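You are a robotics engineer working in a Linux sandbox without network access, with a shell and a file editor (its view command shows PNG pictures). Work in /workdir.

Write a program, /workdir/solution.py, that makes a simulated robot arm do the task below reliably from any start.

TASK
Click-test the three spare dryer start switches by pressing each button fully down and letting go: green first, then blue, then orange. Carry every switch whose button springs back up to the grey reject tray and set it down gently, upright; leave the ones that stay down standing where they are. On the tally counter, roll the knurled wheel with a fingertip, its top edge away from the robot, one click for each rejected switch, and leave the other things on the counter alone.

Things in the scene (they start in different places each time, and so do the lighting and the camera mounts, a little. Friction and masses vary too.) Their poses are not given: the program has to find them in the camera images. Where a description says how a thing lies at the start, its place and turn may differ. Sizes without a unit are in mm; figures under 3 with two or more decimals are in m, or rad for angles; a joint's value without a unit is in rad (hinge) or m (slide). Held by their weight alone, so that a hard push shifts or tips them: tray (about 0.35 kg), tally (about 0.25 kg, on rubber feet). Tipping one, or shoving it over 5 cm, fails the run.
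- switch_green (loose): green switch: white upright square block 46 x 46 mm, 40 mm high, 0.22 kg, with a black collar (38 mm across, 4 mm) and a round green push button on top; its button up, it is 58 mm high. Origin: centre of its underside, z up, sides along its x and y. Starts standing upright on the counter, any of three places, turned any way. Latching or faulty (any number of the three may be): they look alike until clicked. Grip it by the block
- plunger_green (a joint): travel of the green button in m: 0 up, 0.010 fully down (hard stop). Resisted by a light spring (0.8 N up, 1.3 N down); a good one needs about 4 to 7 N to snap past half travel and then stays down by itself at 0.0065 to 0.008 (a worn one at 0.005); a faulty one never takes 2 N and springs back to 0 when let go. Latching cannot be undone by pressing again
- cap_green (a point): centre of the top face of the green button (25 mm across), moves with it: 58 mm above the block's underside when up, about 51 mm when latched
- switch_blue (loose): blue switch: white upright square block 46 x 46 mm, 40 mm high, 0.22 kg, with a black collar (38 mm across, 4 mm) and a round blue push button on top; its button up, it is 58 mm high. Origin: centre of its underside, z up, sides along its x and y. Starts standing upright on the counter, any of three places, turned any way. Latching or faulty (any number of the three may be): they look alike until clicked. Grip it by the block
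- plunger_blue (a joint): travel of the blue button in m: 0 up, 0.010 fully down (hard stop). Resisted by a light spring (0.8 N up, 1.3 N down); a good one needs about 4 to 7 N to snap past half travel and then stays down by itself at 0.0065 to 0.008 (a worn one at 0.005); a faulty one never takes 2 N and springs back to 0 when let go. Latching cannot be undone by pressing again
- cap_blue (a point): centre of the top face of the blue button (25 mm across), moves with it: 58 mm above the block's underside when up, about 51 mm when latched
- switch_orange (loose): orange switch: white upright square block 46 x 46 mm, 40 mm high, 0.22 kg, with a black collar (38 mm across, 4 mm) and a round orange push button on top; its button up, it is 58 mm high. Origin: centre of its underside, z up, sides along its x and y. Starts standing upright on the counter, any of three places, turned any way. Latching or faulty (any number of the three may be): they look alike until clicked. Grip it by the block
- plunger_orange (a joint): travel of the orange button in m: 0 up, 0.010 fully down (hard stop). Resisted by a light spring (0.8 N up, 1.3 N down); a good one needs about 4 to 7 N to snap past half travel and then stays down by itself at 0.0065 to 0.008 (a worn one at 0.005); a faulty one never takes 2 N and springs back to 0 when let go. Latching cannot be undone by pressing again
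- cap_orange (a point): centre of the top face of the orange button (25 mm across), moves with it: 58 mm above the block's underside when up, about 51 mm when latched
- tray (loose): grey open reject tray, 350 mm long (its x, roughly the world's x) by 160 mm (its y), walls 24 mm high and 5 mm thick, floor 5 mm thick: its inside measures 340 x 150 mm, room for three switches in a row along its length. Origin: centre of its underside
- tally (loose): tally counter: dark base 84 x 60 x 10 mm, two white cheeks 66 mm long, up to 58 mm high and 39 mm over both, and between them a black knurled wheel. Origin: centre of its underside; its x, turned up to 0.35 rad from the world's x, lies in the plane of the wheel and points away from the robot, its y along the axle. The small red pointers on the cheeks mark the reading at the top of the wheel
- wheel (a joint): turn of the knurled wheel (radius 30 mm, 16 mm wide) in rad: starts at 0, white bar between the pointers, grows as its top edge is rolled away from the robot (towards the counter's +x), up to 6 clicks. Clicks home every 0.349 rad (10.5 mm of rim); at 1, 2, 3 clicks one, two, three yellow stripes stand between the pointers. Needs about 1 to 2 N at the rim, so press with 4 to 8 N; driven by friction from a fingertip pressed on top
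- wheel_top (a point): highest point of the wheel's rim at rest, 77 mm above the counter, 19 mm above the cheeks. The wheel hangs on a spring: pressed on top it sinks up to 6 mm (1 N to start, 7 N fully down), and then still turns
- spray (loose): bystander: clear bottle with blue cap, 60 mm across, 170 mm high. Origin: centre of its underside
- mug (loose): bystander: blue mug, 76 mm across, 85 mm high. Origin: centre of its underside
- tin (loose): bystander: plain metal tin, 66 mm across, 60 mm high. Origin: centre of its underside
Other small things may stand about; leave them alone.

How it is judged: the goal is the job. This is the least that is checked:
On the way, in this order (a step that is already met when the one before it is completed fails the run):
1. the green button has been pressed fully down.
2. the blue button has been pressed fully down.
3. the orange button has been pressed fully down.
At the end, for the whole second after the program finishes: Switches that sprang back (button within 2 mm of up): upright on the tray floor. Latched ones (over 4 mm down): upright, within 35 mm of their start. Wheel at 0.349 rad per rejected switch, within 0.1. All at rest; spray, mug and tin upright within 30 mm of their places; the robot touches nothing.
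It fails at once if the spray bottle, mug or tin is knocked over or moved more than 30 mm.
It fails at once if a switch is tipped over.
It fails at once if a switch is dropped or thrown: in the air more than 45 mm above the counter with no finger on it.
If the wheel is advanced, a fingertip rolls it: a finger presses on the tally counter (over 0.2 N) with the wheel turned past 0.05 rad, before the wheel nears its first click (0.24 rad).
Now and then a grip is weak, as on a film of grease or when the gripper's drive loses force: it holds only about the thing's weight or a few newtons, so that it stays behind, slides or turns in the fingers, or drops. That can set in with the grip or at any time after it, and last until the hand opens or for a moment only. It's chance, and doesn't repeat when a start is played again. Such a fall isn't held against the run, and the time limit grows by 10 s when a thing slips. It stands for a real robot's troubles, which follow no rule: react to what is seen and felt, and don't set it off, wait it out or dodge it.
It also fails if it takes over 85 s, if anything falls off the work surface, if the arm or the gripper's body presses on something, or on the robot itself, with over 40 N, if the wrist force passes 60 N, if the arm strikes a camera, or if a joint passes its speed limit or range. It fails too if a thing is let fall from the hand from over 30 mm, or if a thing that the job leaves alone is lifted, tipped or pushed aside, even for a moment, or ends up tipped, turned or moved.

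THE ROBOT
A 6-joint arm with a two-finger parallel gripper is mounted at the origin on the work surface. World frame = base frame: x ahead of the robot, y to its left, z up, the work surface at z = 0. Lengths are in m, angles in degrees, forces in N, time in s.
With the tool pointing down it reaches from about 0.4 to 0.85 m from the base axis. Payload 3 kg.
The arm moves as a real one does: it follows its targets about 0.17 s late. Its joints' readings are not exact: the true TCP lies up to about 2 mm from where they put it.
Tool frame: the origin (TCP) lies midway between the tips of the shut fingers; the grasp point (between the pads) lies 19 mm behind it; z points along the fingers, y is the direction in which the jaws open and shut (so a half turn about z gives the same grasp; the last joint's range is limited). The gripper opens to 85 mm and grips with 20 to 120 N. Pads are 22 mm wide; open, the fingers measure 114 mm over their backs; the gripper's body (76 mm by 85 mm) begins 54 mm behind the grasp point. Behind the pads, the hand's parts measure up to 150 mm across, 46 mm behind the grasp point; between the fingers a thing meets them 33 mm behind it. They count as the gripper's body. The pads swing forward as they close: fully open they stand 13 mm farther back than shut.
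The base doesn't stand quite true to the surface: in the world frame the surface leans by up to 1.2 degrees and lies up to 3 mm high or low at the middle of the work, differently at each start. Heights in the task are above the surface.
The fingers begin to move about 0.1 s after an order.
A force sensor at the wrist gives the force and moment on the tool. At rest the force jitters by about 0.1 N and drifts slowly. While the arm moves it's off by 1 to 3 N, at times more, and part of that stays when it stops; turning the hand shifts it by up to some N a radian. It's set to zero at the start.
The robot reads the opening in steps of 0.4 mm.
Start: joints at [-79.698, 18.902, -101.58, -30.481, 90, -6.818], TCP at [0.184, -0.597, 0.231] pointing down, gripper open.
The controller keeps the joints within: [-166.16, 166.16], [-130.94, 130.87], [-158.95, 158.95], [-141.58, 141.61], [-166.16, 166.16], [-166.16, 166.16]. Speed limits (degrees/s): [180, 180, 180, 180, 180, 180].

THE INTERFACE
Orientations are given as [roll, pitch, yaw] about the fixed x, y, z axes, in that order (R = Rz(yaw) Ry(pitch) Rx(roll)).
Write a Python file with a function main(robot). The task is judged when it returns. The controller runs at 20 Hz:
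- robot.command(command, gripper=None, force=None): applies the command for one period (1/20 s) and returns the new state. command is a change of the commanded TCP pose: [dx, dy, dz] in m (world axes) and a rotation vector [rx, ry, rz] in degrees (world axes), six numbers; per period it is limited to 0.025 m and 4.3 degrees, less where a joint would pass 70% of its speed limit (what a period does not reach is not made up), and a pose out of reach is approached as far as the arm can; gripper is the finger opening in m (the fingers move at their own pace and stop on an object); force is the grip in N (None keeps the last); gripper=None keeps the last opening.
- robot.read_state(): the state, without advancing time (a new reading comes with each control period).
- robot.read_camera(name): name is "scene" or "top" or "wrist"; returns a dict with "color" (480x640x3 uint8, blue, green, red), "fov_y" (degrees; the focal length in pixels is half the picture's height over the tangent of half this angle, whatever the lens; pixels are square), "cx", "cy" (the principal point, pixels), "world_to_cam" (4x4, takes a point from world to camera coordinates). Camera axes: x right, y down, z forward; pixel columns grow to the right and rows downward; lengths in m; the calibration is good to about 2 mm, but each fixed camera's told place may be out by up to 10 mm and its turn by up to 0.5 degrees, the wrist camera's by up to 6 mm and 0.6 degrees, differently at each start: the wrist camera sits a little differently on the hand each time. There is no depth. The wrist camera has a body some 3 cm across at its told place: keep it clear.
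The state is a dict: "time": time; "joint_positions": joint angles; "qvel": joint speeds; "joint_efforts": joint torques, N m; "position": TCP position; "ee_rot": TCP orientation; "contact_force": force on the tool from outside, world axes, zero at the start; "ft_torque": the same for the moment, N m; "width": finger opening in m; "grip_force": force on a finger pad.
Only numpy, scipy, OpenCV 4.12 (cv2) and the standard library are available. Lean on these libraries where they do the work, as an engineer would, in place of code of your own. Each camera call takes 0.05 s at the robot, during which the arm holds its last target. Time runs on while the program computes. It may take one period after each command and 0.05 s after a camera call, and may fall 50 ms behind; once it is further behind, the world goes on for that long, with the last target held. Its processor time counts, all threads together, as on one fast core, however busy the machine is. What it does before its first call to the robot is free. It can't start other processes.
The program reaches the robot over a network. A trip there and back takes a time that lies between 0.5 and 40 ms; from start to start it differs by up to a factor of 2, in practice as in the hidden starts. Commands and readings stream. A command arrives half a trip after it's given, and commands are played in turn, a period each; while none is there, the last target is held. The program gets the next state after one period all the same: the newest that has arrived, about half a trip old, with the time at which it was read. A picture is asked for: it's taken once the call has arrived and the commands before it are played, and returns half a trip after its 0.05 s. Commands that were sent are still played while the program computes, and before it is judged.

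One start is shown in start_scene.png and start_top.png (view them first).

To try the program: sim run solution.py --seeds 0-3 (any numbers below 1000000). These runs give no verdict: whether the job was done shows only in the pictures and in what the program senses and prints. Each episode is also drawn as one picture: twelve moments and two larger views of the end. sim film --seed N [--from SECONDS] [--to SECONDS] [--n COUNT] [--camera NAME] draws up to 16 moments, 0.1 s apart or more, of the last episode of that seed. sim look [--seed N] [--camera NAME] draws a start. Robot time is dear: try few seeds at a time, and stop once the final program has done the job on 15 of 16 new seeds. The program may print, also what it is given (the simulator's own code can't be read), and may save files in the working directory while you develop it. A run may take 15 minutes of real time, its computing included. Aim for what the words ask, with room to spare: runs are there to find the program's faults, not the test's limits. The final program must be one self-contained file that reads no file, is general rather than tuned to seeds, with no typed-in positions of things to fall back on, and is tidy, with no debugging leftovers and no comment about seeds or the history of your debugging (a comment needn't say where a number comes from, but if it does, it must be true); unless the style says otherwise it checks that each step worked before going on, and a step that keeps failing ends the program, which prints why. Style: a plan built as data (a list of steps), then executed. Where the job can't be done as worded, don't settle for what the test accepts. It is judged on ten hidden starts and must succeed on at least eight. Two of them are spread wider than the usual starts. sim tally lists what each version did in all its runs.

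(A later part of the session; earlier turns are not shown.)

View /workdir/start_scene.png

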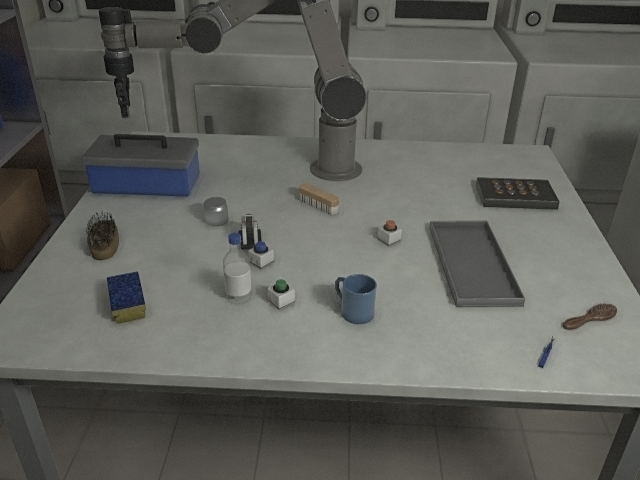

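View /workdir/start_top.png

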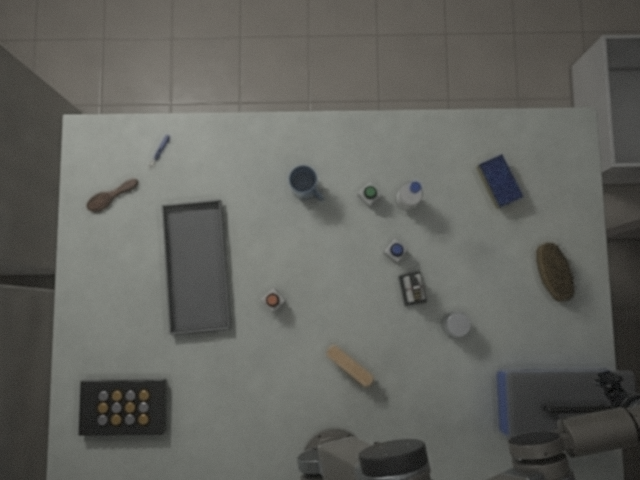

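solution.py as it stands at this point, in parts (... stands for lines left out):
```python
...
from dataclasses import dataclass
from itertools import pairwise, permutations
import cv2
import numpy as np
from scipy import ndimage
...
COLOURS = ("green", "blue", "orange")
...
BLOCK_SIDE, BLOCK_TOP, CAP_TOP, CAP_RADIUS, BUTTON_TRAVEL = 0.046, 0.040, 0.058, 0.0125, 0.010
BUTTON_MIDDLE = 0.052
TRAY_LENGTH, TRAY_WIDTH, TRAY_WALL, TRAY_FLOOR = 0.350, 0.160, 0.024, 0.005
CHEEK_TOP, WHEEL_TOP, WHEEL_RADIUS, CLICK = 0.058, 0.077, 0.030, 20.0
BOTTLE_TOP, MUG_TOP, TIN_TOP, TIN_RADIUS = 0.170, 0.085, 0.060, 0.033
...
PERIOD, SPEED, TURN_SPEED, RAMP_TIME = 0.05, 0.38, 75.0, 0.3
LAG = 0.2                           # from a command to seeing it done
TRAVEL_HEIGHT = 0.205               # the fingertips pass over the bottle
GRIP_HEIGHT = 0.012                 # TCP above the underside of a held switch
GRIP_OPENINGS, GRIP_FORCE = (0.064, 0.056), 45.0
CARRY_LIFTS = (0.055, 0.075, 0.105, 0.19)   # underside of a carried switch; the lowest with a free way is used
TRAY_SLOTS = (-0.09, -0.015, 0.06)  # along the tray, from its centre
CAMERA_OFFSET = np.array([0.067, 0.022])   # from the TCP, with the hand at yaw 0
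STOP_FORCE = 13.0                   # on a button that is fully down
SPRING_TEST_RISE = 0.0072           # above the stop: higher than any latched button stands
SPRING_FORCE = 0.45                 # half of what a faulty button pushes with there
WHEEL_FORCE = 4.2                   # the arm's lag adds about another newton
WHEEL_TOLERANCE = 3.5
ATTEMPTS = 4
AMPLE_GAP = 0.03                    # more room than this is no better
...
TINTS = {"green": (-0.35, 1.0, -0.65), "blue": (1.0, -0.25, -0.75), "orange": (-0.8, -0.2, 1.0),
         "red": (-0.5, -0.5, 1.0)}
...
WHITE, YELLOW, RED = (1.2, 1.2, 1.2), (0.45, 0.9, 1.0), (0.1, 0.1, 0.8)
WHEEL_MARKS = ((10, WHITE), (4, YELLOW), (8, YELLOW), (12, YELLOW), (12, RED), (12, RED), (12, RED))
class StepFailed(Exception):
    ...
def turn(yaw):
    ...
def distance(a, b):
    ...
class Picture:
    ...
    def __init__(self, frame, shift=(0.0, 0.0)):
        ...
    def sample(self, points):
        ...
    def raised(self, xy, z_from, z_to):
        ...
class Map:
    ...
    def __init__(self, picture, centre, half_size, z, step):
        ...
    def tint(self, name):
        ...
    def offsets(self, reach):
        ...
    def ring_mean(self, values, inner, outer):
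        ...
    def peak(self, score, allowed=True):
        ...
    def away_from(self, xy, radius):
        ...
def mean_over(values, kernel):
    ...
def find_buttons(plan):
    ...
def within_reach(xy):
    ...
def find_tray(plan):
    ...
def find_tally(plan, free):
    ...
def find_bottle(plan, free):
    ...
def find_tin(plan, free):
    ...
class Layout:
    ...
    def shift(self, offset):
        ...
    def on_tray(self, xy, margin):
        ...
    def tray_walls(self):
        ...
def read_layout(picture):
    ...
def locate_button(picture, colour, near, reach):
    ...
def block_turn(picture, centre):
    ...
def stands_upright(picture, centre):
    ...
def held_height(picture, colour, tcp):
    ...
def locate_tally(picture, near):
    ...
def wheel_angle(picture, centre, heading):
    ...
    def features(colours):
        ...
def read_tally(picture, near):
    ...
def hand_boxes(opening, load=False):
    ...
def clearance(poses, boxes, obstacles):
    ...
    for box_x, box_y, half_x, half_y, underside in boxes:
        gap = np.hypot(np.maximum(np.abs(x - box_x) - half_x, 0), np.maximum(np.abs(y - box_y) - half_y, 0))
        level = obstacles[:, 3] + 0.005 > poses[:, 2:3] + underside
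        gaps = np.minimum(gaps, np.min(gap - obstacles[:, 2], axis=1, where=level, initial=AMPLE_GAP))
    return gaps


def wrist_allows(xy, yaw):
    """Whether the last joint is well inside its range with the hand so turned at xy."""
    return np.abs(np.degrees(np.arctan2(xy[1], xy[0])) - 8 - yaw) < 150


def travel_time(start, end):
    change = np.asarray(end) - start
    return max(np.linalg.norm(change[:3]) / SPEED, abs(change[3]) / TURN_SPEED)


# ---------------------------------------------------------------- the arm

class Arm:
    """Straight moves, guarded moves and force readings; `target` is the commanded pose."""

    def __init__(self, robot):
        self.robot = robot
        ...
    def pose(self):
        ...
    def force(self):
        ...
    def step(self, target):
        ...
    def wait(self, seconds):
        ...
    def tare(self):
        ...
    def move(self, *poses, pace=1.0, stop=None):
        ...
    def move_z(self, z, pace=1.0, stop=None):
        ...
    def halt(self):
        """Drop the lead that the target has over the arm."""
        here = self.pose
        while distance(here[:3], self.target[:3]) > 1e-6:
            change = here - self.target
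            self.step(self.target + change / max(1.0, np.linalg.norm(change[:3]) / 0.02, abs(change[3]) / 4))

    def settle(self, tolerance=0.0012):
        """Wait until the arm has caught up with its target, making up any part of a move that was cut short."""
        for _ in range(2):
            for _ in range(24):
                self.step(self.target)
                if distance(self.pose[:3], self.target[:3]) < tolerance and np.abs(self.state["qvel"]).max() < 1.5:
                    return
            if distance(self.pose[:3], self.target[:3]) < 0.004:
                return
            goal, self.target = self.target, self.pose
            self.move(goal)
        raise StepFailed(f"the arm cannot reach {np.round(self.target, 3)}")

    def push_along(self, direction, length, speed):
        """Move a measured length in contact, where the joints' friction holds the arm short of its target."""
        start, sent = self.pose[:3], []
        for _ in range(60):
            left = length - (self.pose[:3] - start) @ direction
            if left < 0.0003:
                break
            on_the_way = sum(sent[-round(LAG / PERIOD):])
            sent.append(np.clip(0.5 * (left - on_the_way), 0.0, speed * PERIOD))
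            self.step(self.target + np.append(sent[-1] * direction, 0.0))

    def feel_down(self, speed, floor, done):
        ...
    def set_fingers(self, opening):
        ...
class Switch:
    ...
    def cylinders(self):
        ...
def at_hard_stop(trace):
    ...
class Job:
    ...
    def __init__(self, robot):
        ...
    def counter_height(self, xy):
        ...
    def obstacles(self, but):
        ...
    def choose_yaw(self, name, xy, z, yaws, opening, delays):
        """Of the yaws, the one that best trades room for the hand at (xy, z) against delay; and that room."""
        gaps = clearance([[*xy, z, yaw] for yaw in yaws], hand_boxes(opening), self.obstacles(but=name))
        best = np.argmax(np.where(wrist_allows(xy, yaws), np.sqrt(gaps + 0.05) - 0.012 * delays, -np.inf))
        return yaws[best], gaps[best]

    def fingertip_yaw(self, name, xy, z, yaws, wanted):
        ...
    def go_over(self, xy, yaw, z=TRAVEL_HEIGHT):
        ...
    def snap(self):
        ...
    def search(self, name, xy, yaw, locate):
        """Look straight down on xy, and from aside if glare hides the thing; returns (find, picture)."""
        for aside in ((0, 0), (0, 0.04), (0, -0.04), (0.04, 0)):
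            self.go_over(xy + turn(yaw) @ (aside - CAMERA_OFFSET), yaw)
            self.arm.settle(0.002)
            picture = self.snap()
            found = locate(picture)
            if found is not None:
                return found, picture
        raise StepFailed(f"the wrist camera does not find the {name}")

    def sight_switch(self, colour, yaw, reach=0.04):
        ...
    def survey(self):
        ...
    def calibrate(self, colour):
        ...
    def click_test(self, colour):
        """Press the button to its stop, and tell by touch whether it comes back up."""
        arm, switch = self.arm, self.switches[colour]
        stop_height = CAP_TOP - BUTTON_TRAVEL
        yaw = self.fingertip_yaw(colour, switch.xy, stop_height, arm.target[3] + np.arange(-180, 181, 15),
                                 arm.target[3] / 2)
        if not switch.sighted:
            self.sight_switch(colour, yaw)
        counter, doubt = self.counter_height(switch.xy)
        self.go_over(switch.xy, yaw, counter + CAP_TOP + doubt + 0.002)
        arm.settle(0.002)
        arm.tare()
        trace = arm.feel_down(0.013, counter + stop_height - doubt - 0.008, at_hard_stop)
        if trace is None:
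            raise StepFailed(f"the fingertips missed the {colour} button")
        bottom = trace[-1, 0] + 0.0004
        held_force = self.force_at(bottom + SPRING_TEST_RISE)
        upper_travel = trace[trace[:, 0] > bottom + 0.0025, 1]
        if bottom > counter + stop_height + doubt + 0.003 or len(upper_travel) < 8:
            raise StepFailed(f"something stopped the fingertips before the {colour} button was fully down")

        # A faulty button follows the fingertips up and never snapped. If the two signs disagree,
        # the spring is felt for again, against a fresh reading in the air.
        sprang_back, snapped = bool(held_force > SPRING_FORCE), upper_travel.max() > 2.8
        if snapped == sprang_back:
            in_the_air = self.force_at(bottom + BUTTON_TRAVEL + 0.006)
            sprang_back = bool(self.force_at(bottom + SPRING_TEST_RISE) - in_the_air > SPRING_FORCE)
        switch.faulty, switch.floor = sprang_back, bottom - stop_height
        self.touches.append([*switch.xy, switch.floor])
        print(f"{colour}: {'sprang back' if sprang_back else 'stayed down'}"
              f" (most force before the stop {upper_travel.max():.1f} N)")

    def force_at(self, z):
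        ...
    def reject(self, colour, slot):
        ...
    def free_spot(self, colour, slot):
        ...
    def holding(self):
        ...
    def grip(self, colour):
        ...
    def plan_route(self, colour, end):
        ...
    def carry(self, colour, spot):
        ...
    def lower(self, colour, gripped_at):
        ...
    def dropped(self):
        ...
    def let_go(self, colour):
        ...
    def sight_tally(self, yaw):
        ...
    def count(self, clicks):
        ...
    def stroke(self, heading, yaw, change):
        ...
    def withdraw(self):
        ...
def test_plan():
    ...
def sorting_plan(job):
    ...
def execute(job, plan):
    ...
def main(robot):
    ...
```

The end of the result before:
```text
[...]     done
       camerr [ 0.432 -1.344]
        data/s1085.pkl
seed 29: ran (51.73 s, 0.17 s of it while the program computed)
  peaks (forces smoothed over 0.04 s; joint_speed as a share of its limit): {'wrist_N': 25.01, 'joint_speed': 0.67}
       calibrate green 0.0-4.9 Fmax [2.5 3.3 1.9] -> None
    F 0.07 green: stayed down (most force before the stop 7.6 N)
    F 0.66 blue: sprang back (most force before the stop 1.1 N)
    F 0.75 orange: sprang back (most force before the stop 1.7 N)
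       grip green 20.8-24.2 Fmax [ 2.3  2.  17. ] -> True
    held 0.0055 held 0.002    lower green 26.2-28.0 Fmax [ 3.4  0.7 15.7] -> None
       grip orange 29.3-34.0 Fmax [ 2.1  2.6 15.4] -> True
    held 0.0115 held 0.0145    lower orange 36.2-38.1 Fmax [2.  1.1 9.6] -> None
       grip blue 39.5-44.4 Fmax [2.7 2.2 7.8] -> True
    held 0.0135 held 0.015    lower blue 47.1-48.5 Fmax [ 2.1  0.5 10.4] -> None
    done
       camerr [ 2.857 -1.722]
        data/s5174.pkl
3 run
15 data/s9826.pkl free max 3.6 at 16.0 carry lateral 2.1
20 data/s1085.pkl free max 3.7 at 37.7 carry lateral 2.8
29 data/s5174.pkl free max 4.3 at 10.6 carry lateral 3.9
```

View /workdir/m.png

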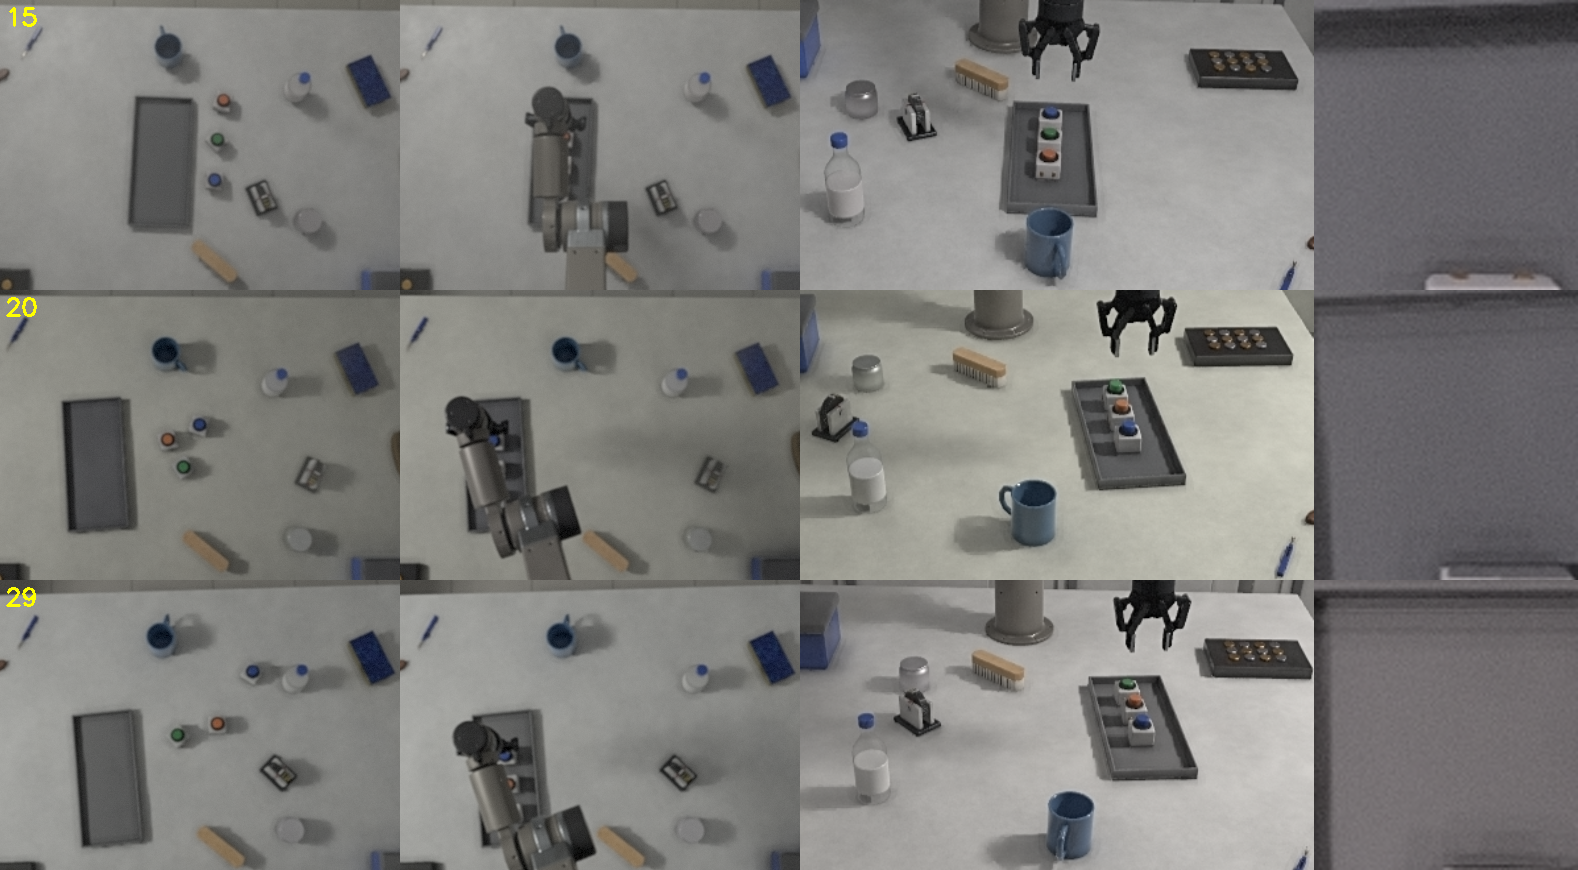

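```bash
cd /workdir; python3 - <<'E'
exec(open('ed.py').read())
between("def wrist_allows(","# ---------------------------------------------------------------- the arm",'''def wrist_angle(xy, yaw):
    """Roughly the last joint's angle with the hand so turned at xy."""
    return np.degrees(np.arctan2(xy[1], xy[0])) - 8 - yaw


def travel_time(start, end):
    wrist_turn = wrist_angle(end, end[3]) - wrist_angle(start, start[3])
    return max(distance(end[:3], start[:3]) / SPEED, abs(end[3] - start[3]) / TURN_SPEED, abs(wrist_turn) / WRIST_SPEED)


''')
rep("np.where(wrist_allows(xy, yaws), np.sqrt(gaps + 0.05) - 0.012 * delays, -np.inf))","np.where(np.abs(wrist_angle(xy, yaws)) < WRIST_RANGE, merit, -np.inf))")
rep("        best = np.argmax(np.where","        merit = np.sqrt(gaps + 0.05) - 0.012 * delays\n        best = np.argmax(np.where")
rep("LAG = 0.2 ","WRIST_SPEED, WRIST_RANGE = 100.0, 150.0\nLAG = 0.2 ")
between("    def settle(self","    def push_along",'''    def settle(self, tolerance=0.002):
        """Wait until the arm has caught up with its target, making up any part of a move that was cut short."""
        for _ in range(ATTEMPTS):
            for _ in range(24):
                self.step(self.target)
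                if distance(self.pose[:3], self.target[:3]) < tolerance and np.abs(self.state["qvel"]).max() < 1.5:
                    return
            goal, self.target = self.target, self.pose
            self.move(goal)
        raise StepFailed(f"the arm cannot reach {np.round(self.target, 3)}")

''')
rep("settle(0.002)","settle()")
save()
E
cat solution.py; awk 'length>120' solution.py; python3 -m pyflakes solution.py 2>&1 | head
```

```text
"""Click-test three start switches, carry the faulty ones to the tray and count them on the tally.

Lengths are in m, forces in N and angles in degrees. The hand always points down, so a pose is
[x, y, z, yaw]. The overhead camera gives the layout, the wrist camera the exact places, and touch
the heights and the verdict on each button.
"""
from dataclasses import dataclass
from itertools import pairwise, permutations

import cv2
import numpy as np
from scipy import ndimage

cv2.setNumThreads(1)

COLOURS = ("green", "blue", "orange")

# Sizes of the things.
BLOCK_SIDE, BLOCK_TOP, CAP_TOP, CAP_RADIUS, BUTTON_TRAVEL = 0.046, 0.040, 0.058, 0.0125, 0.010
BUTTON_MIDDLE = 0.052
TRAY_LENGTH, TRAY_WIDTH, TRAY_WALL, TRAY_FLOOR = 0.350, 0.160, 0.024, 0.005
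CHEEK_TOP, WHEEL_TOP, WHEEL_RADIUS, CLICK = 0.058, 0.077, 0.030, 20.0
BOTTLE_TOP, MUG_TOP, TIN_TOP, TIN_RADIUS = 0.170, 0.085, 0.060, 0.033

# How the arm works.
PERIOD, SPEED, TURN_SPEED, RAMP_TIME = 0.05, 0.38, 75.0, 0.3
WRIST_SPEED, WRIST_RANGE = 100.0, 150.0
LAG = 0.2                           # from a command to seeing it done
TRAVEL_HEIGHT = 0.205               # the fingertips pass over the bottle
GRIP_HEIGHT = 0.012                 # TCP above the underside of a held switch
GRIP_OPENINGS, GRIP_FORCE = (0.064, 0.056), 45.0
CARRY_LIFTS = (0.055, 0.075, 0.105, 0.19)   # underside of a carried switch; the lowest with a free way is used
TRAY_SLOTS = (-0.09, -0.015, 0.06)  # along the tray, from its centre
CAMERA_OFFSET = np.array([0.067, 0.022])   # from the TCP, with the hand at yaw 0
STOP_FORCE = 13.0                   # on a button that is fully down
SPRING_TEST_RISE = 0.0072           # above the stop: higher than any latched button stands
SPRING_FORCE = 0.45                 # half of what a faulty button pushes with there
WHEEL_FORCE = 4.2                   # the arm's lag adds about another newton
WHEEL_TOLERANCE = 3.5
ATTEMPTS = 4
AMPLE_GAP = 0.03                    # more room than this is no better

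# Directions of the paints in log(blue, green, red), whatever the brightness.
TINTS = {"green": (-0.35, 1.0, -0.65), "blue": (1.0, -0.25, -0.75), "orange": (-0.8, -0.2, 1.0),
         "red": (-0.5, -0.5, 1.0)}

# The mark on the wheel for each click: its width in degrees and its log colour over the black rim's.
WHITE, YELLOW, RED = (1.2, 1.2, 1.2), (0.45, 0.9, 1.0), (0.1, 0.1, 0.8)
WHEEL_MARKS = ((10, WHITE), (4, YELLOW), (8, YELLOW), (12, YELLOW), (12, RED), (12, RED), (12, RED))


class StepFailed(Exception):
    """A step did not work, and trying again did not help."""


def turn(yaw):
    """The 2 x 2 matrix of a turn about the vertical."""
    c, s = np.cos(np.radians(yaw)), np.sin(np.radians(yaw))
    return np.array([[c, -s], [s, c]])


def distance(a, b):
    return np.linalg.norm(np.asarray(a) - b, axis=-1)


# ---------------------------------------------------------------- pictures

class Picture:
    """A camera frame; `shift` is what must be added to the places it reports."""

    def __init__(self, frame, shift=(0.0, 0.0)):
        self.image = frame["color"]
        self.focal = self.image.shape[0] / 2 / np.tan(np.radians(frame["fov_y"]) / 2)
        self.centre = np.array([frame["cx"], frame["cy"]])
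        self.to_camera = np.asarray(frame["world_to_cam"])
        self.shift = np.append(shift, 0.0)
        self.eye = np.linalg.inv(self.to_camera)[:3, 3] + self.shift

    def sample(self, points):
        """The log colours at a two-dimensional array of world points."""
        seen = (points - self.eye) @ self.to_camera[:3, :3].T
        pixels = (self.focal * seen[..., :2] / seen[..., 2:] + self.centre).astype(np.float32)
        colours = cv2.remap(self.image, pixels, None, cv2.INTER_LINEAR, borderMode=cv2.BORDER_REPLICATE)
        return np.log(colours.astype(np.float32) + 12)

    def raised(self, xy, z_from, z_to):
        """Where a thing seen at xy on the level z_from is if it really lies on the level z_to."""
        return self.eye[:2] + (xy - self.eye[:2]) * (self.eye[2] - z_to) / (self.eye[2] - z_from)


class Map:
    """A picture redrawn to scale on a level plane: rows along x, columns along y."""

    def __init__(self, picture, centre, half_size, z, step):
        self.step = step
        axes = [np.arange(c - h, c + h, step) for c, h in zip(centre, np.broadcast_to(half_size, 2))]
        self.xy = np.stack(np.meshgrid(*axes, indexing="ij"), axis=-1)
        colours = picture.sample(np.dstack([self.xy, np.full(self.xy.shape[:2], z)]))
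        self.colours = colours - np.median(colours[::4, ::4], axis=(0, 1))
        self.light = self.colours @ np.full(3, 1 / 3, np.float32)

    def tint(self, name):
        return self.colours @ np.float32(TINTS[name])

    def offsets(self, reach):
        """The x and y offsets of the cells of a filter kernel."""
        n = int(np.ceil(reach / self.step))
        return np.mgrid[-n:n + 1, -n:n + 1] * self.step

    def ring_mean(self, values, inner, outer):
        radius = np.hypot(*self.offsets(outer))
        return mean_over(values, (radius >= inner) & (radius <= outer))

    def peak(self, score, allowed=True):
        """The place and value of the highest allowed score."""
        score = np.where(allowed, score, -np.inf)
        cell = np.unravel_index(np.argmax(score), score.shape)
        return self.xy[cell].copy(), score[cell]

    def away_from(self, xy, radius):
        return np.hypot(self.xy[..., 0] - xy[0], self.xy[..., 1] - xy[1]) > radius


def mean_over(values, kernel):
    return cv2.filter2D(values, -1, np.float32(kernel / kernel.sum()))


def find_buttons(plan):
    """Each button is a small spot of its colour inside a dark, colourless collar."""
    blue_light = plan.colours[..., 0]   # in blue light a collar is dark and the bottle's cap is not
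    collar = plan.ring_mean(blue_light, 0.021, 0.027) - plan.ring_mean(blue_light, 0.013, 0.018)
    places = {}
    for colour in COLOURS:
        tint = plan.tint(colour)
        spot = plan.ring_mean(tint, 0, 0.009) - 2 * plan.ring_mean(np.abs(tint), 0.020, 0.030)
        places[colour], score = plan.peak(collar + np.minimum(spot, 0.3), (spot > 0.08) & within_reach(plan.xy))
        if score < 0.25:
            raise StepFailed(f"the {colour} switch is not to be seen")
    return places


def within_reach(xy):
    return (xy[..., 0] > 0.3) & (np.hypot(xy[..., 0], xy[..., 1]) < 0.88)


def find_tray(plan):
    """The tray is a grey rectangle of known size, darker than the counter on all four sides."""
    dx, dy = plan.offsets(0.22)
    light = np.clip(plan.light, -0.4, 0.1)
    fits = []
    for yaw in np.arange(-27, 28, 3):
        along, across = np.tensordot(turn(-yaw), [dx, dy], 1)
        outside = np.maximum(np.abs(along) - TRAY_LENGTH / 2, np.abs(across) - TRAY_WIDTH / 2)
        score = mean_over(light, (outside > 0) & (outside < 0.02)) - mean_over(light, (outside < 0) & (outside > -0.02))
        fits.append((*plan.peak(score, within_reach(plan.xy)), yaw))
    xy, score, yaw = max(fits, key=lambda fit: fit[1])
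    if score < 0.08:
        raise StepFailed("the tray is not to be seen")
    return xy, yaw


def find_tally(plan, free):
    """The tally is a colourless patch crowded with thin dark parts."""
    thin_dark = cv2.morphologyEx(plan.light, cv2.MORPH_BLACKHAT, np.ones((13, 13), np.uint8))
    coloured = np.abs(plan.tint("blue"))
    return plan.peak(plan.ring_mean(thin_dark - coloured, 0, 0.045), free & within_reach(plan.xy))[0]


def find_bottle(plan, free):
    """The bottle shows as its cap: a small blue disc."""
    blue = plan.tint("blue")
    return plan.peak(plan.ring_mean(blue, 0, 0.014) - 2 * plan.ring_mean(np.abs(blue), 0.024, 0.036), free)[0]


def find_tin(plan, free):
    """The tin's bare metal is a disc slightly bluer than the counter, which no shadow is."""
    blue = np.clip(plan.tint("blue"), -0.015, 0.06)
    score = plan.ring_mean(blue, 0, TIN_RADIUS - 0.003) - plan.ring_mean(blue, TIN_RADIUS + 0.003, 0.05)
    clear_of_sides = np.abs(plan.xy[..., 1]) < plan.xy[..., 1].max() - 0.1
    return plan.peak(score, free & clear_of_sides)[0]


@dataclass
class Layout:
    """Rough places from the overhead camera. Obstacles are upright cylinders [x, y, radius, top]."""
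    buttons: dict
    tray: np.ndarray
    tray_yaw: float
    tally: np.ndarray
    bystanders: np.ndarray

    def shift(self, offset):
        """Take out the overhead camera's error."""
        self.buttons = {colour: xy + offset for colour, xy in self.buttons.items()}
        self.tray, self.tally = self.tray + offset, self.tally + offset
        self.bystanders[:, :2] += offset

    def on_tray(self, xy, margin):
        """Whether xy is inside the tray's outline, grown by `margin`."""
        along, across = np.abs((xy - self.tray) @ turn(self.tray_yaw))
        return along < TRAY_LENGTH / 2 + margin and across < TRAY_WIDTH / 2 + margin

    def tray_walls(self):
        along, across = np.linspace(-1, 1, 25), np.linspace(-1, 1, 12)
        outline = [(a, side) for a in along for side in (-1, 1)] + [(side, a) for a in across for side in (-1, 1)]
        xy = self.tray + (np.array(outline) * [TRAY_LENGTH / 2, TRAY_WIDTH / 2]) @ turn(self.tray_yaw).T
        return [[x, y, 0.004, TRAY_WALL] for x, y in xy]


def read_layout(picture):
    plan = Map(picture, (0.59, 0.0), (0.37, 0.58), BUTTON_MIDDLE, 0.0025)
    coarse = Map(picture, (0.59, 0.0), (0.37, 0.70), TRAY_WALL, 0.005)
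    buttons = find_buttons(plan)
    tray, tray_yaw = find_tray(coarse)
    in_tray = np.abs((plan.xy - tray) @ turn(tray_yaw))
    free = (in_tray[..., 0] > TRAY_LENGTH / 2 + 0.025) | (in_tray[..., 1] > TRAY_WIDTH / 2 + 0.025)
    for xy in buttons.values():
        free &= plan.away_from(xy, 0.045)
    tally = find_tally(plan, free)
    free &= plan.away_from(tally, 0.06)
    cap = find_bottle(plan, free)
    free &= plan.away_from(cap, 0.035)

    # The mug with its handle, and any coloured clutter, are fenced with thin cylinders.
    blue = cv2.blur(plan.tint("blue"), (3, 3))
    coloured = np.abs(blue) > 0.13
    cover = (coloured & free & ~ndimage.minimum_filter(coloured, 9))[::3, ::3]
    clutter = picture.raised(plan.xy[::3, ::3][cover], BUTTON_MIDDLE, 0.03)
    heights = np.where(blue[::3, ::3][cover] > 0, MUG_TOP, 0.05)
    tin = find_tin(plan, ~ndimage.maximum_filter(coloured | ~free, 15) & ~ndimage.maximum_filter(coloured, 41, mode="nearest"))
    bottle = picture.raised(cap, BUTTON_MIDDLE, BOTTLE_TOP - 0.005)
    bystanders = [[*bottle, 0.031, BOTTLE_TOP - 0.025], [*bottle, 0.018, BOTTLE_TOP],
                  [*picture.raised(tin, BUTTON_MIDDLE, TIN_TOP), TIN_RADIUS, TIN_TOP]]
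    bystanders += [[*xy, 0.005, top] for xy, top in zip(clutter, heights)]
    return Layout(buttons, tray, tray_yaw, picture.raised(tally, BUTTON_MIDDLE, 0.025), np.array(bystanders))


def locate_button(picture, colour, near, reach):
    """The centre of a button within `reach` of `near` in a wrist picture, or None."""
    wide = Map(picture, near, reach + 0.03, BUTTON_MIDDLE, 0.002)
    tint = wide.tint(colour)
    spot = wide.ring_mean(tint, 0, 0.010) - 2 * wide.ring_mean(np.abs(tint), 0.022, 0.030)
    rough, strength = wide.peak(spot, ~wide.away_from(near, reach))
    if strength < 0.06:
        return None
    close = Map(picture, rough, 0.03, BUTTON_MIDDLE, 0.0005)
    tint = cv2.GaussianBlur(close.tint(colour), (0, 0), 1.5)
    painted = (tint > 0.5 * np.median(tint[~close.away_from(rough, 0.009)])) & ~close.away_from(rough, 0.022)
    painted = ndimage.binary_fill_holes(painted)
    if not 0.65 < painted.sum() * close.step ** 2 / (np.pi * CAP_RADIUS ** 2) < 1.7:
        return None
    return close.xy[painted].mean(axis=0)


def block_turn(picture, centre):
    """The turn, 0 to 89 degrees, at which a square best fits the edges of the block's top."""
    along, out = np.meshgrid(np.linspace(-0.019, 0.019, 24), BLOCK_SIDE / 2 + np.arange(-4, 7) * 0.0006)
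    turns = np.moveaxis(turn(np.arange(360)), -1, 0)
    xy = centre + np.stack([out.ravel(), along.ravel()], axis=1) @ turns.transpose(0, 2, 1)
    light = picture.sample(np.dstack([xy, np.full(xy.shape[:2], BLOCK_TOP)])).mean(axis=2).reshape(360, *out.shape)
    steps = np.median(light[:, 2:] - light[:, :-2], axis=2)
    fit = np.sqrt(np.abs(steps).max(axis=1)).reshape(4, 90).sum(axis=0)
    return float(np.argmax(ndimage.gaussian_filter1d(fit, 2, mode="wrap")))


def stands_upright(picture, centre):
    """Seen from above, only an upright switch has its dark collar all round the button."""
    angles, radii = np.meshgrid(np.radians(np.arange(0, 360, 15)), np.arange(0.013, 0.023, 0.0005))
    xy = centre + np.dstack([radii * np.cos(angles), radii * np.sin(angles)])
    light = picture.sample(np.dstack([xy, np.full(angles.shape, BLOCK_TOP + 0.004)])).mean(axis=2)
    return np.mean(light[-4:].max(axis=0) - light[:-8].min(axis=0) > 0.3) > 0.8


def held_height(picture, colour, tcp):
    """The lowest point on the hand's axis that the held switch's button covers, measured from the TCP."""
    across, heights = np.meshgrid(np.linspace(-0.003, 0.003, 5), np.arange(-0.03, 0.06, 0.0005))
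    axis = tcp + np.dstack([across, across, heights])
    tint = ndimage.gaussian_filter1d((picture.sample(axis) @ TINTS[colour]).mean(axis=1), 2)
    return heights[np.argmax(tint > tint.max() / 2), 0] if tint.max() > 0.15 else None


def locate_tally(picture, near):
    """The wheel's centre and the heading of its plane, from the two red pointers, or None."""
    plan = Map(picture, near, 0.06, CHEEK_TOP, 0.0005)
    red = cv2.GaussianBlur(plan.tint("red") - np.abs(plan.colours @ np.float32([1, -1, 0])), (0, 0), 1.5)
    labels, count = ndimage.label(red > 0.12)
    spots = [np.average(plan.xy[labels == n], axis=0, weights=red[labels == n])
             for n in range(1, count + 1) if np.sum(labels == n) > 15]

    # The wheel has red marks too, but only the pointers lie on white cheeks with the dark base beside them.
    lines = np.dstack(np.meshgrid(np.linspace(-0.025, 0.025, 20), [-0.0235, -0.015, 0.015, 0.0235]))
    best, best_contrast = None, 0.25
    for right, left in permutations(spots, 2):
        centre, axle = (left + right) / 2, left - right
        heading = np.degrees(np.arctan2(-axle[0], axle[1]))
        if 0.025 < np.linalg.norm(axle) < 0.035 and abs(heading) < 65:
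            points = np.dstack([centre + lines @ turn(heading).T, np.full(lines.shape[:2], CHEEK_TOP)])
            contrast = picture.sample(points).mean(axis=(1, 2)) @ [-0.5, 0.5, 0.5, -0.5]
            if contrast > best_contrast:
                best, best_contrast = (centre, heading), contrast
    return best


def wheel_angle(picture, centre, heading):
    """How far the wheel has turned, by matching the marks near the top of its rim with the known ones; or None."""
    step, window = 0.25, 36

    def features(colours):
        """Yellowness, redness and narrow bright bands: glare on the black rim has none of them."""
        blue, green, red = ndimage.gaussian_filter1d(colours, 1 / step, axis=0).T
< truncated lines 311-562 >
...  picture = self.snap()
            found = locate(picture)
            if found is not None:
                return found, picture
        raise StepFailed(f"the wrist camera does not find the {name}")

    def sight_switch(self, colour, yaw, reach=0.04):
        switch = self.switches[colour]
        switch.xy, picture = self.search(f"{colour} switch", switch.xy, yaw,
                                         lambda picture: locate_button(picture, colour, switch.xy, reach))
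        switch.yaw, switch.sighted = block_turn(picture, switch.xy), True
        return picture

    def survey(self):
        """Find everything roughly with the overhead camera."""
        for attempts_left in reversed(range(ATTEMPTS)):
            try:
                self.layout = read_layout(Picture(self.robot.read_camera("top")))
                break
            except StepFailed:
                if not attempts_left:
                    raise
        self.switches = {colour: Switch(xy) for colour, xy in self.layout.buttons.items()}

    def calibrate(self, colour):
        """Two looks at one button, a quarter turn apart, give the errors of both cameras."""
        self.arm.opening = 0.0
        switch = self.switches[colour]
        first_yaw = self.arm.target[3]
        self.sight_switch(colour, first_yaw, reach=0.05)
        first = switch.xy
        self.sight_switch(colour, first_yaw + 90)
        self.camera_error = np.linalg.solve(turn(first_yaw) - turn(first_yaw + 90), switch.xy - first)
        if np.linalg.norm(self.camera_error) > 0.015:
            raise StepFailed("the two looks at the same button do not agree")
        self.layout.shift(first + turn(first_yaw) @ self.camera_error - self.layout.buttons[colour])
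        for name, xy in self.layout.buttons.items():
            self.switches[name].xy = xy

    # ---- testing

    def click_test(self, colour):
        """Press the button to its stop, and tell by touch whether it comes back up."""
        arm, switch = self.arm, self.switches[colour]
        stop_height = CAP_TOP - BUTTON_TRAVEL
        yaw = self.fingertip_yaw(colour, switch.xy, stop_height, arm.target[3] + np.arange(-180, 181, 15),
                                 arm.target[3] / 2)
        if not switch.sighted:
            self.sight_switch(colour, yaw)
        counter, doubt = self.counter_height(switch.xy)
        self.go_over(switch.xy, yaw, counter + CAP_TOP + doubt + 0.002)
        arm.settle()
        arm.tare()
        trace = arm.feel_down(0.013, counter + stop_height - doubt - 0.008, at_hard_stop)
        if trace is None:
            raise StepFailed(f"the fingertips missed the {colour} button")
        bottom = trace[-1, 0] + 0.0004
        held_force = self.force_at(bottom + SPRING_TEST_RISE)
        upper_travel = trace[trace[:, 0] > bottom + 0.0025, 1]
        if bottom > counter + stop_height + doubt + 0.003 or len(upper_travel) < 8:
            raise StepFailed(f"something stopped the fingertips before the {colour} button was fully down")

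        # A faulty button follows the fingertips up and never snapped. If the two signs disagree,
        # the spring is felt for again, against a fresh reading in the air.
        sprang_back, snapped = bool(held_force > SPRING_FORCE), upper_travel.max() > 2.8
        if snapped == sprang_back:
            in_the_air = self.force_at(bottom + BUTTON_TRAVEL + 0.006)
            sprang_back = bool(self.force_at(bottom + SPRING_TEST_RISE) - in_the_air > SPRING_FORCE)
        switch.faulty, switch.floor = sprang_back, bottom - stop_height
        self.touches.append([*switch.xy, switch.floor])
        print(f"{colour}: {'sprang back' if sprang_back else 'stayed down'}"
              f" (most force before the stop {upper_travel.max():.1f} N)")

    def force_at(self, z):
        """The upward force on the fingertips once they are at rest at the height z."""
        self.arm.move_z(z)
        self.arm.wait(0.4)
        return self.arm.wait(0.25)[2]

    # ---- rejecting

    def reject(self, colour, slot):
        """Carry a switch to the tray; if it slips on the way, find it again and go on from there."""
        switch, layout = self.switches[colour], self.layout
        for _ in range(ATTEMPTS):
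            if self.grip(colour):
                self.carry(colour, self.free_spot(colour, slot))
            self.let_go(colour)
            if layout.on_tray(switch.xy, -0.03):
                return
            print(f"{colour}: slipped, trying again")
        raise StepFailed(f"the {colour} switch keeps slipping")

    def free_spot(self, colour, slot):
        """The spot on the tray's centre line nearest the slot that no other switch has taken."""
        along = np.arange(-0.12, 0.121, 0.015)
        spots = self.layout.tray + np.outer(along, turn(self.layout.tray_yaw)[:, 0])
        hard_to_reach = np.abs(np.hypot(*spots.T) - 0.62) > 0.22
        others = [switch.xy for name, switch in self.switches.items() if name != colour]
        for xy in spots[np.argsort(np.abs(along - slot) + hard_to_reach)]:
            if distance(others, xy).min() > 0.068:
                return xy
        raise StepFailed("no room left in the tray")

    def holding(self):
        return abs(self.arm.state["width"] - BLOCK_SIDE) < 0.004

    def grip(self, colour):
        """Take the block by the pair of faces that leaves the hand most room; returns whether it is held."""
        arm, switch = self.arm, self.switches[colour]
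        yaws = switch.yaw + np.arange(-270, 181, 90)
        delays = (np.abs(yaws - arm.target[3]) + np.abs(yaws - self.layout.tray_yaw)) / TURN_SPEED / 2
        for opening in GRIP_OPENINGS:
            yaw, gap = self.choose_yaw(colour, switch.xy, GRIP_HEIGHT, yaws, opening, delays)
            if gap > 0.005:
                break
        if gap < -0.004:
            raise StepFailed(f"no room for the fingers beside the {colour} switch")
        arm.opening = opening
        self.go_over(switch.xy, yaw, switch.floor + CAP_TOP + (0.005 if gap > 0.015 else 0.04))
        arm.settle(0.004)
        arm.tare()
        if not arm.move_z(switch.floor + GRIP_HEIGHT, 0.25, stop=lambda: arm.force[2] > 8):
            return False
        arm.settle()
        arm.set_fingers(0.0)
        return self.holding() and arm.state["grip_force"] > GRIP_FORCE / 3

    def plan_route(self, colour, end):
        """The lowest, then shortest, free way for a held switch: (lift, corner poses)."""
        start, obstacles, boxes = self.arm.target, self.obstacles(but=colour), hand_boxes(BLOCK_SIDE, load=True)
        end = np.array([*end, start[2], self.layout.tray_yaw])
        middle = (start + end) / 2
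        vias = [middle + [dx, dy, 0, 0] for dx in np.arange(-0.16, 0.17, 0.04) for dy in (-0.1, 0, 0.1)]
        vias = [via for via in vias if 0.4 < np.hypot(*via[:2]) < 0.82]
        vias.sort(key=lambda via: travel_time(start, via) + travel_time(via, end))
        for lift in CARRY_LIFTS:
            for corners in [[start, end]] + [[start, via, end] for via in vias]:
                poses = np.vstack([np.linspace(a, b, 40 // (len(corners) - 1)) for a, b in pairwise(corners)])
                poses[:, 2] = lift + GRIP_HEIGHT
                gaps = clearance(poses, boxes, obstacles)
                # Where the way begins or ends in a tight place, it only has to open up from there.
                needed = np.minimum(gaps[0] + 0.1 * distance(poses[:, :2], start[:2]),
                                    gaps[-1] + 0.1 * distance(poses[:, :2], end[:2]))
                if np.all(gaps > np.clip(needed - 0.001, 0.0, 0.018)):
                    return lift, corners[1:]
        raise StepFailed(f"no free way to the tray for the {colour} switch")

    def carry(self, colour, spot):
        """Lift the gripped switch, take it to the spot and lower it until it stands."""
        arm, switch = self.arm, self.switches[colour]
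        gripped_at = held_height(self.snap(), colour, arm.pose[:3])
        lift, corners = self.plan_route(colour, spot)
        poses = [[*pose[:2], self.counter_height(pose[:2])[0] + lift + GRIP_HEIGHT, pose[3]]
                 for pose in [arm.target, *corners]]
        arrived = all(arm.move(pose, pace=0.8, stop=lambda: not self.holding()) for pose in poses)
        if not arrived:
            arm.set_fingers(0.0)
        arm.settle(0.005)
        if not arrived and not self.dropped() and self.layout.on_tray(arm.pose[:2], 0.033):
            # It hangs by its button or collar, perhaps at a wall: the tray's floor is the nearest safe place.
            arm.move_z(arm.target[2] + 0.025, 0.5)
            arm.move([*spot, arm.target[2], corners[-1][3]], pace=0.5, stop=self.dropped)
            arm.settle(0.005)
        switch.xy = arm.target[:2].copy()
        if not self.dropped():
            self.lower(colour, gripped_at)

    def lower(self, colour, gripped_at):
        """Lower the held switch: quickly at first, allowing for how far it has slid, then by touch."""
        arm, switch = self.arm, self.switches[colour]
        held_at = held_height(self.snap(), colour, arm.pose[:3])
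        slid = 0.045 if None in (held_at, gripped_at) else max(gripped_at - held_at, 0.0)
        counter, doubt = self.counter_height(switch.xy)
        standing = counter + GRIP_HEIGHT + TRAY_FLOOR * self.layout.on_tray(switch.xy, 0.0)
        arm.move_z(min(standing + slid + doubt + 0.002, arm.target[2]), 0.6, stop=self.dropped)
        arm.wait(0.25)
        arm.tare()
        # Once the switch stands, the hand no longer bears its weight.
        landed = arm.feel_down(0.011, standing - doubt - 0.004, lambda _: arm.force[2] > 1.8 or self.dropped())
        arm.halt()
        if landed is not None and self.holding() and slid < 0.003:
            self.touches.append([*switch.xy, arm.pose[2] - (standing - counter)])

    def dropped(self):
        return self.arm.state["width"] < CAP_RADIUS

    def let_go(self, colour):
        """Open the fingers, rise, and see where and how the switch stands."""
        arm, switch = self.arm, self.switches[colour]
        if not self.dropped():
            arm.set_fingers(max(GRIP_OPENINGS[-1], arm.opening))
        arm.move_z(TRAVEL_HEIGHT)
        arm.wait(0.15)
        picture = self.snap()
        seen = locate_button(picture, colour, switch.xy, 0.02)
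        if seen is not None and self.layout.on_tray(seen, -0.03) and stands_upright(picture, seen):
            switch.xy, switch.yaw = seen, block_turn(picture, seen)
            return
        arm.opening = 0.0
        self.sight_switch(colour, arm.target[3], reach=0.12)
        if not stands_upright(self.sight_switch(colour, arm.target[3]), switch.xy):
            raise StepFailed(f"the {colour} switch is not upright")
        switch.floor = self.counter_height(switch.xy)[0] + TRAY_FLOOR * self.layout.on_tray(switch.xy, 0.0)

    # ---- counting

    def sight_tally(self, yaw):
        near = self.layout.tally
        (self.layout.tally, heading, angle), _ = self.search("tally", near, yaw, lambda view: read_tally(view, near))
        return heading, angle

    def count(self, clicks):
        """Roll the wheel about a click at a time, reading it from above after each stroke."""
        self.arm.opening = 0.0
        goal = clicks * CLICK
        heading, angle = self.sight_tally(0.0)
        rollback = 2.0   # lifting off turns the wheel back a little; each stroke refines this
        strokes = 0
        while abs(goal - angle) > WHEEL_TOLERANCE:
            if strokes == clicks + ATTEMPTS:
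                raise StepFailed(f"the wheel stays at {angle:.0f} degrees instead of {goal:.0f}")
            yaw = self.fingertip_yaw("tally", self.layout.tally, WHEEL_TOP - 0.006,
                                     heading + np.arange(-90, 91, 10), heading)
            change = (goal - angle) / max(round(abs(goal - angle) / CLICK), 1)
            self.stroke(heading, yaw, change + rollback)
            strokes, before = strokes + 1, angle
            heading, angle = self.sight_tally(yaw)
            rollback = np.clip(rollback + 0.6 * (before + change - angle), -2, 5)
        print(f"tally: {clicks} click(s), wheel seen at {angle:.1f} degrees")

    def stroke(self, heading, yaw, change):
        """Press the fingertips on top of the wheel, draw them along by `change` degrees of it, and lift off."""
        arm = self.arm
        length = np.radians(abs(change)) * WHEEL_RADIUS
        direction = np.sign(change) * turn(heading)[:, 0]
        start = self.layout.tally - direction * length / 2
        counter, doubt = self.counter_height(start)
        above = counter + WHEEL_TOP + doubt

        # The base joint sticks for some millimetres when it reverses, which would drag the tally sideways.
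        # So the hand comes in with that joint already turning the way the stroke needs.
        around_base = turn(90) @ start / np.linalg.norm(start)
        run_up = start - 0.012 * np.sign(around_base @ direction) * around_base
        self.go_over(run_up, yaw, above + 0.02)
        arm.move([*start, above, yaw], pace=0.4)
        arm.settle()
        arm.tare()
        trace = arm.feel_down(0.016, counter + WHEEL_TOP - doubt - 0.012, lambda _: arm.force[2] > WHEEL_FORCE)
        if trace is None:
            raise StepFailed("the fingertips missed the wheel")
        height, force = trace[-1]
        top = height + (force - 1.0) * 0.001   # its spring yields a millimetre for each newton after the first
        self.touches.append([*start, top - WHEEL_TOP])
        arm.step(np.array([*start, height - 0.001, yaw]))
        arm.push_along(np.append(direction, 0.0), length, 0.02)
        arm.step(np.array([*arm.target[:2], top + 0.015, yaw]))
        arm.wait(0.1)

    def withdraw(self):
        self.arm.move_z(TRAVEL_HEIGHT)
        self.arm.wait(0.4)


def test_plan():
    return [(Job.survey,), (Job.calibrate, COLOURS[0]), *[(Job.click_test, colour) for colour in COLOURS]]


def sorting_plan(job):
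    """The faulty switches go to the tray, nearest first, and are then counted."""
    faulty = [colour for colour in COLOURS if job.switches[colour].faulty]
    slots = dict(zip(sorted(faulty, key=lambda colour: job.switches[colour].xy[0]), TRAY_SLOTS))
    faulty.sort(key=lambda colour: distance(job.switches[colour].xy, job.layout.tray))
    return [*[(Job.reject, colour, slots[colour]) for colour in faulty], (Job.count, len(faulty))]


def execute(job, plan):
    for action, *arguments in plan:
        try:
            action(job, *arguments)
        except StepFailed as failure:
            print(f"stopped in step {action.__name__}: {failure}")
            return False
    return True


def main(robot):
    job = Job(robot)
    if execute(job, test_plan()) and execute(job, sorting_plan(job)):
        print("done")
    job.withdraw()
    tin = find_tin(plan, ~ndimage.maximum_filter(coloured | ~free, 15) & ~ndimage.maximum_filter(coloured, 41, mode="nearest"))
```

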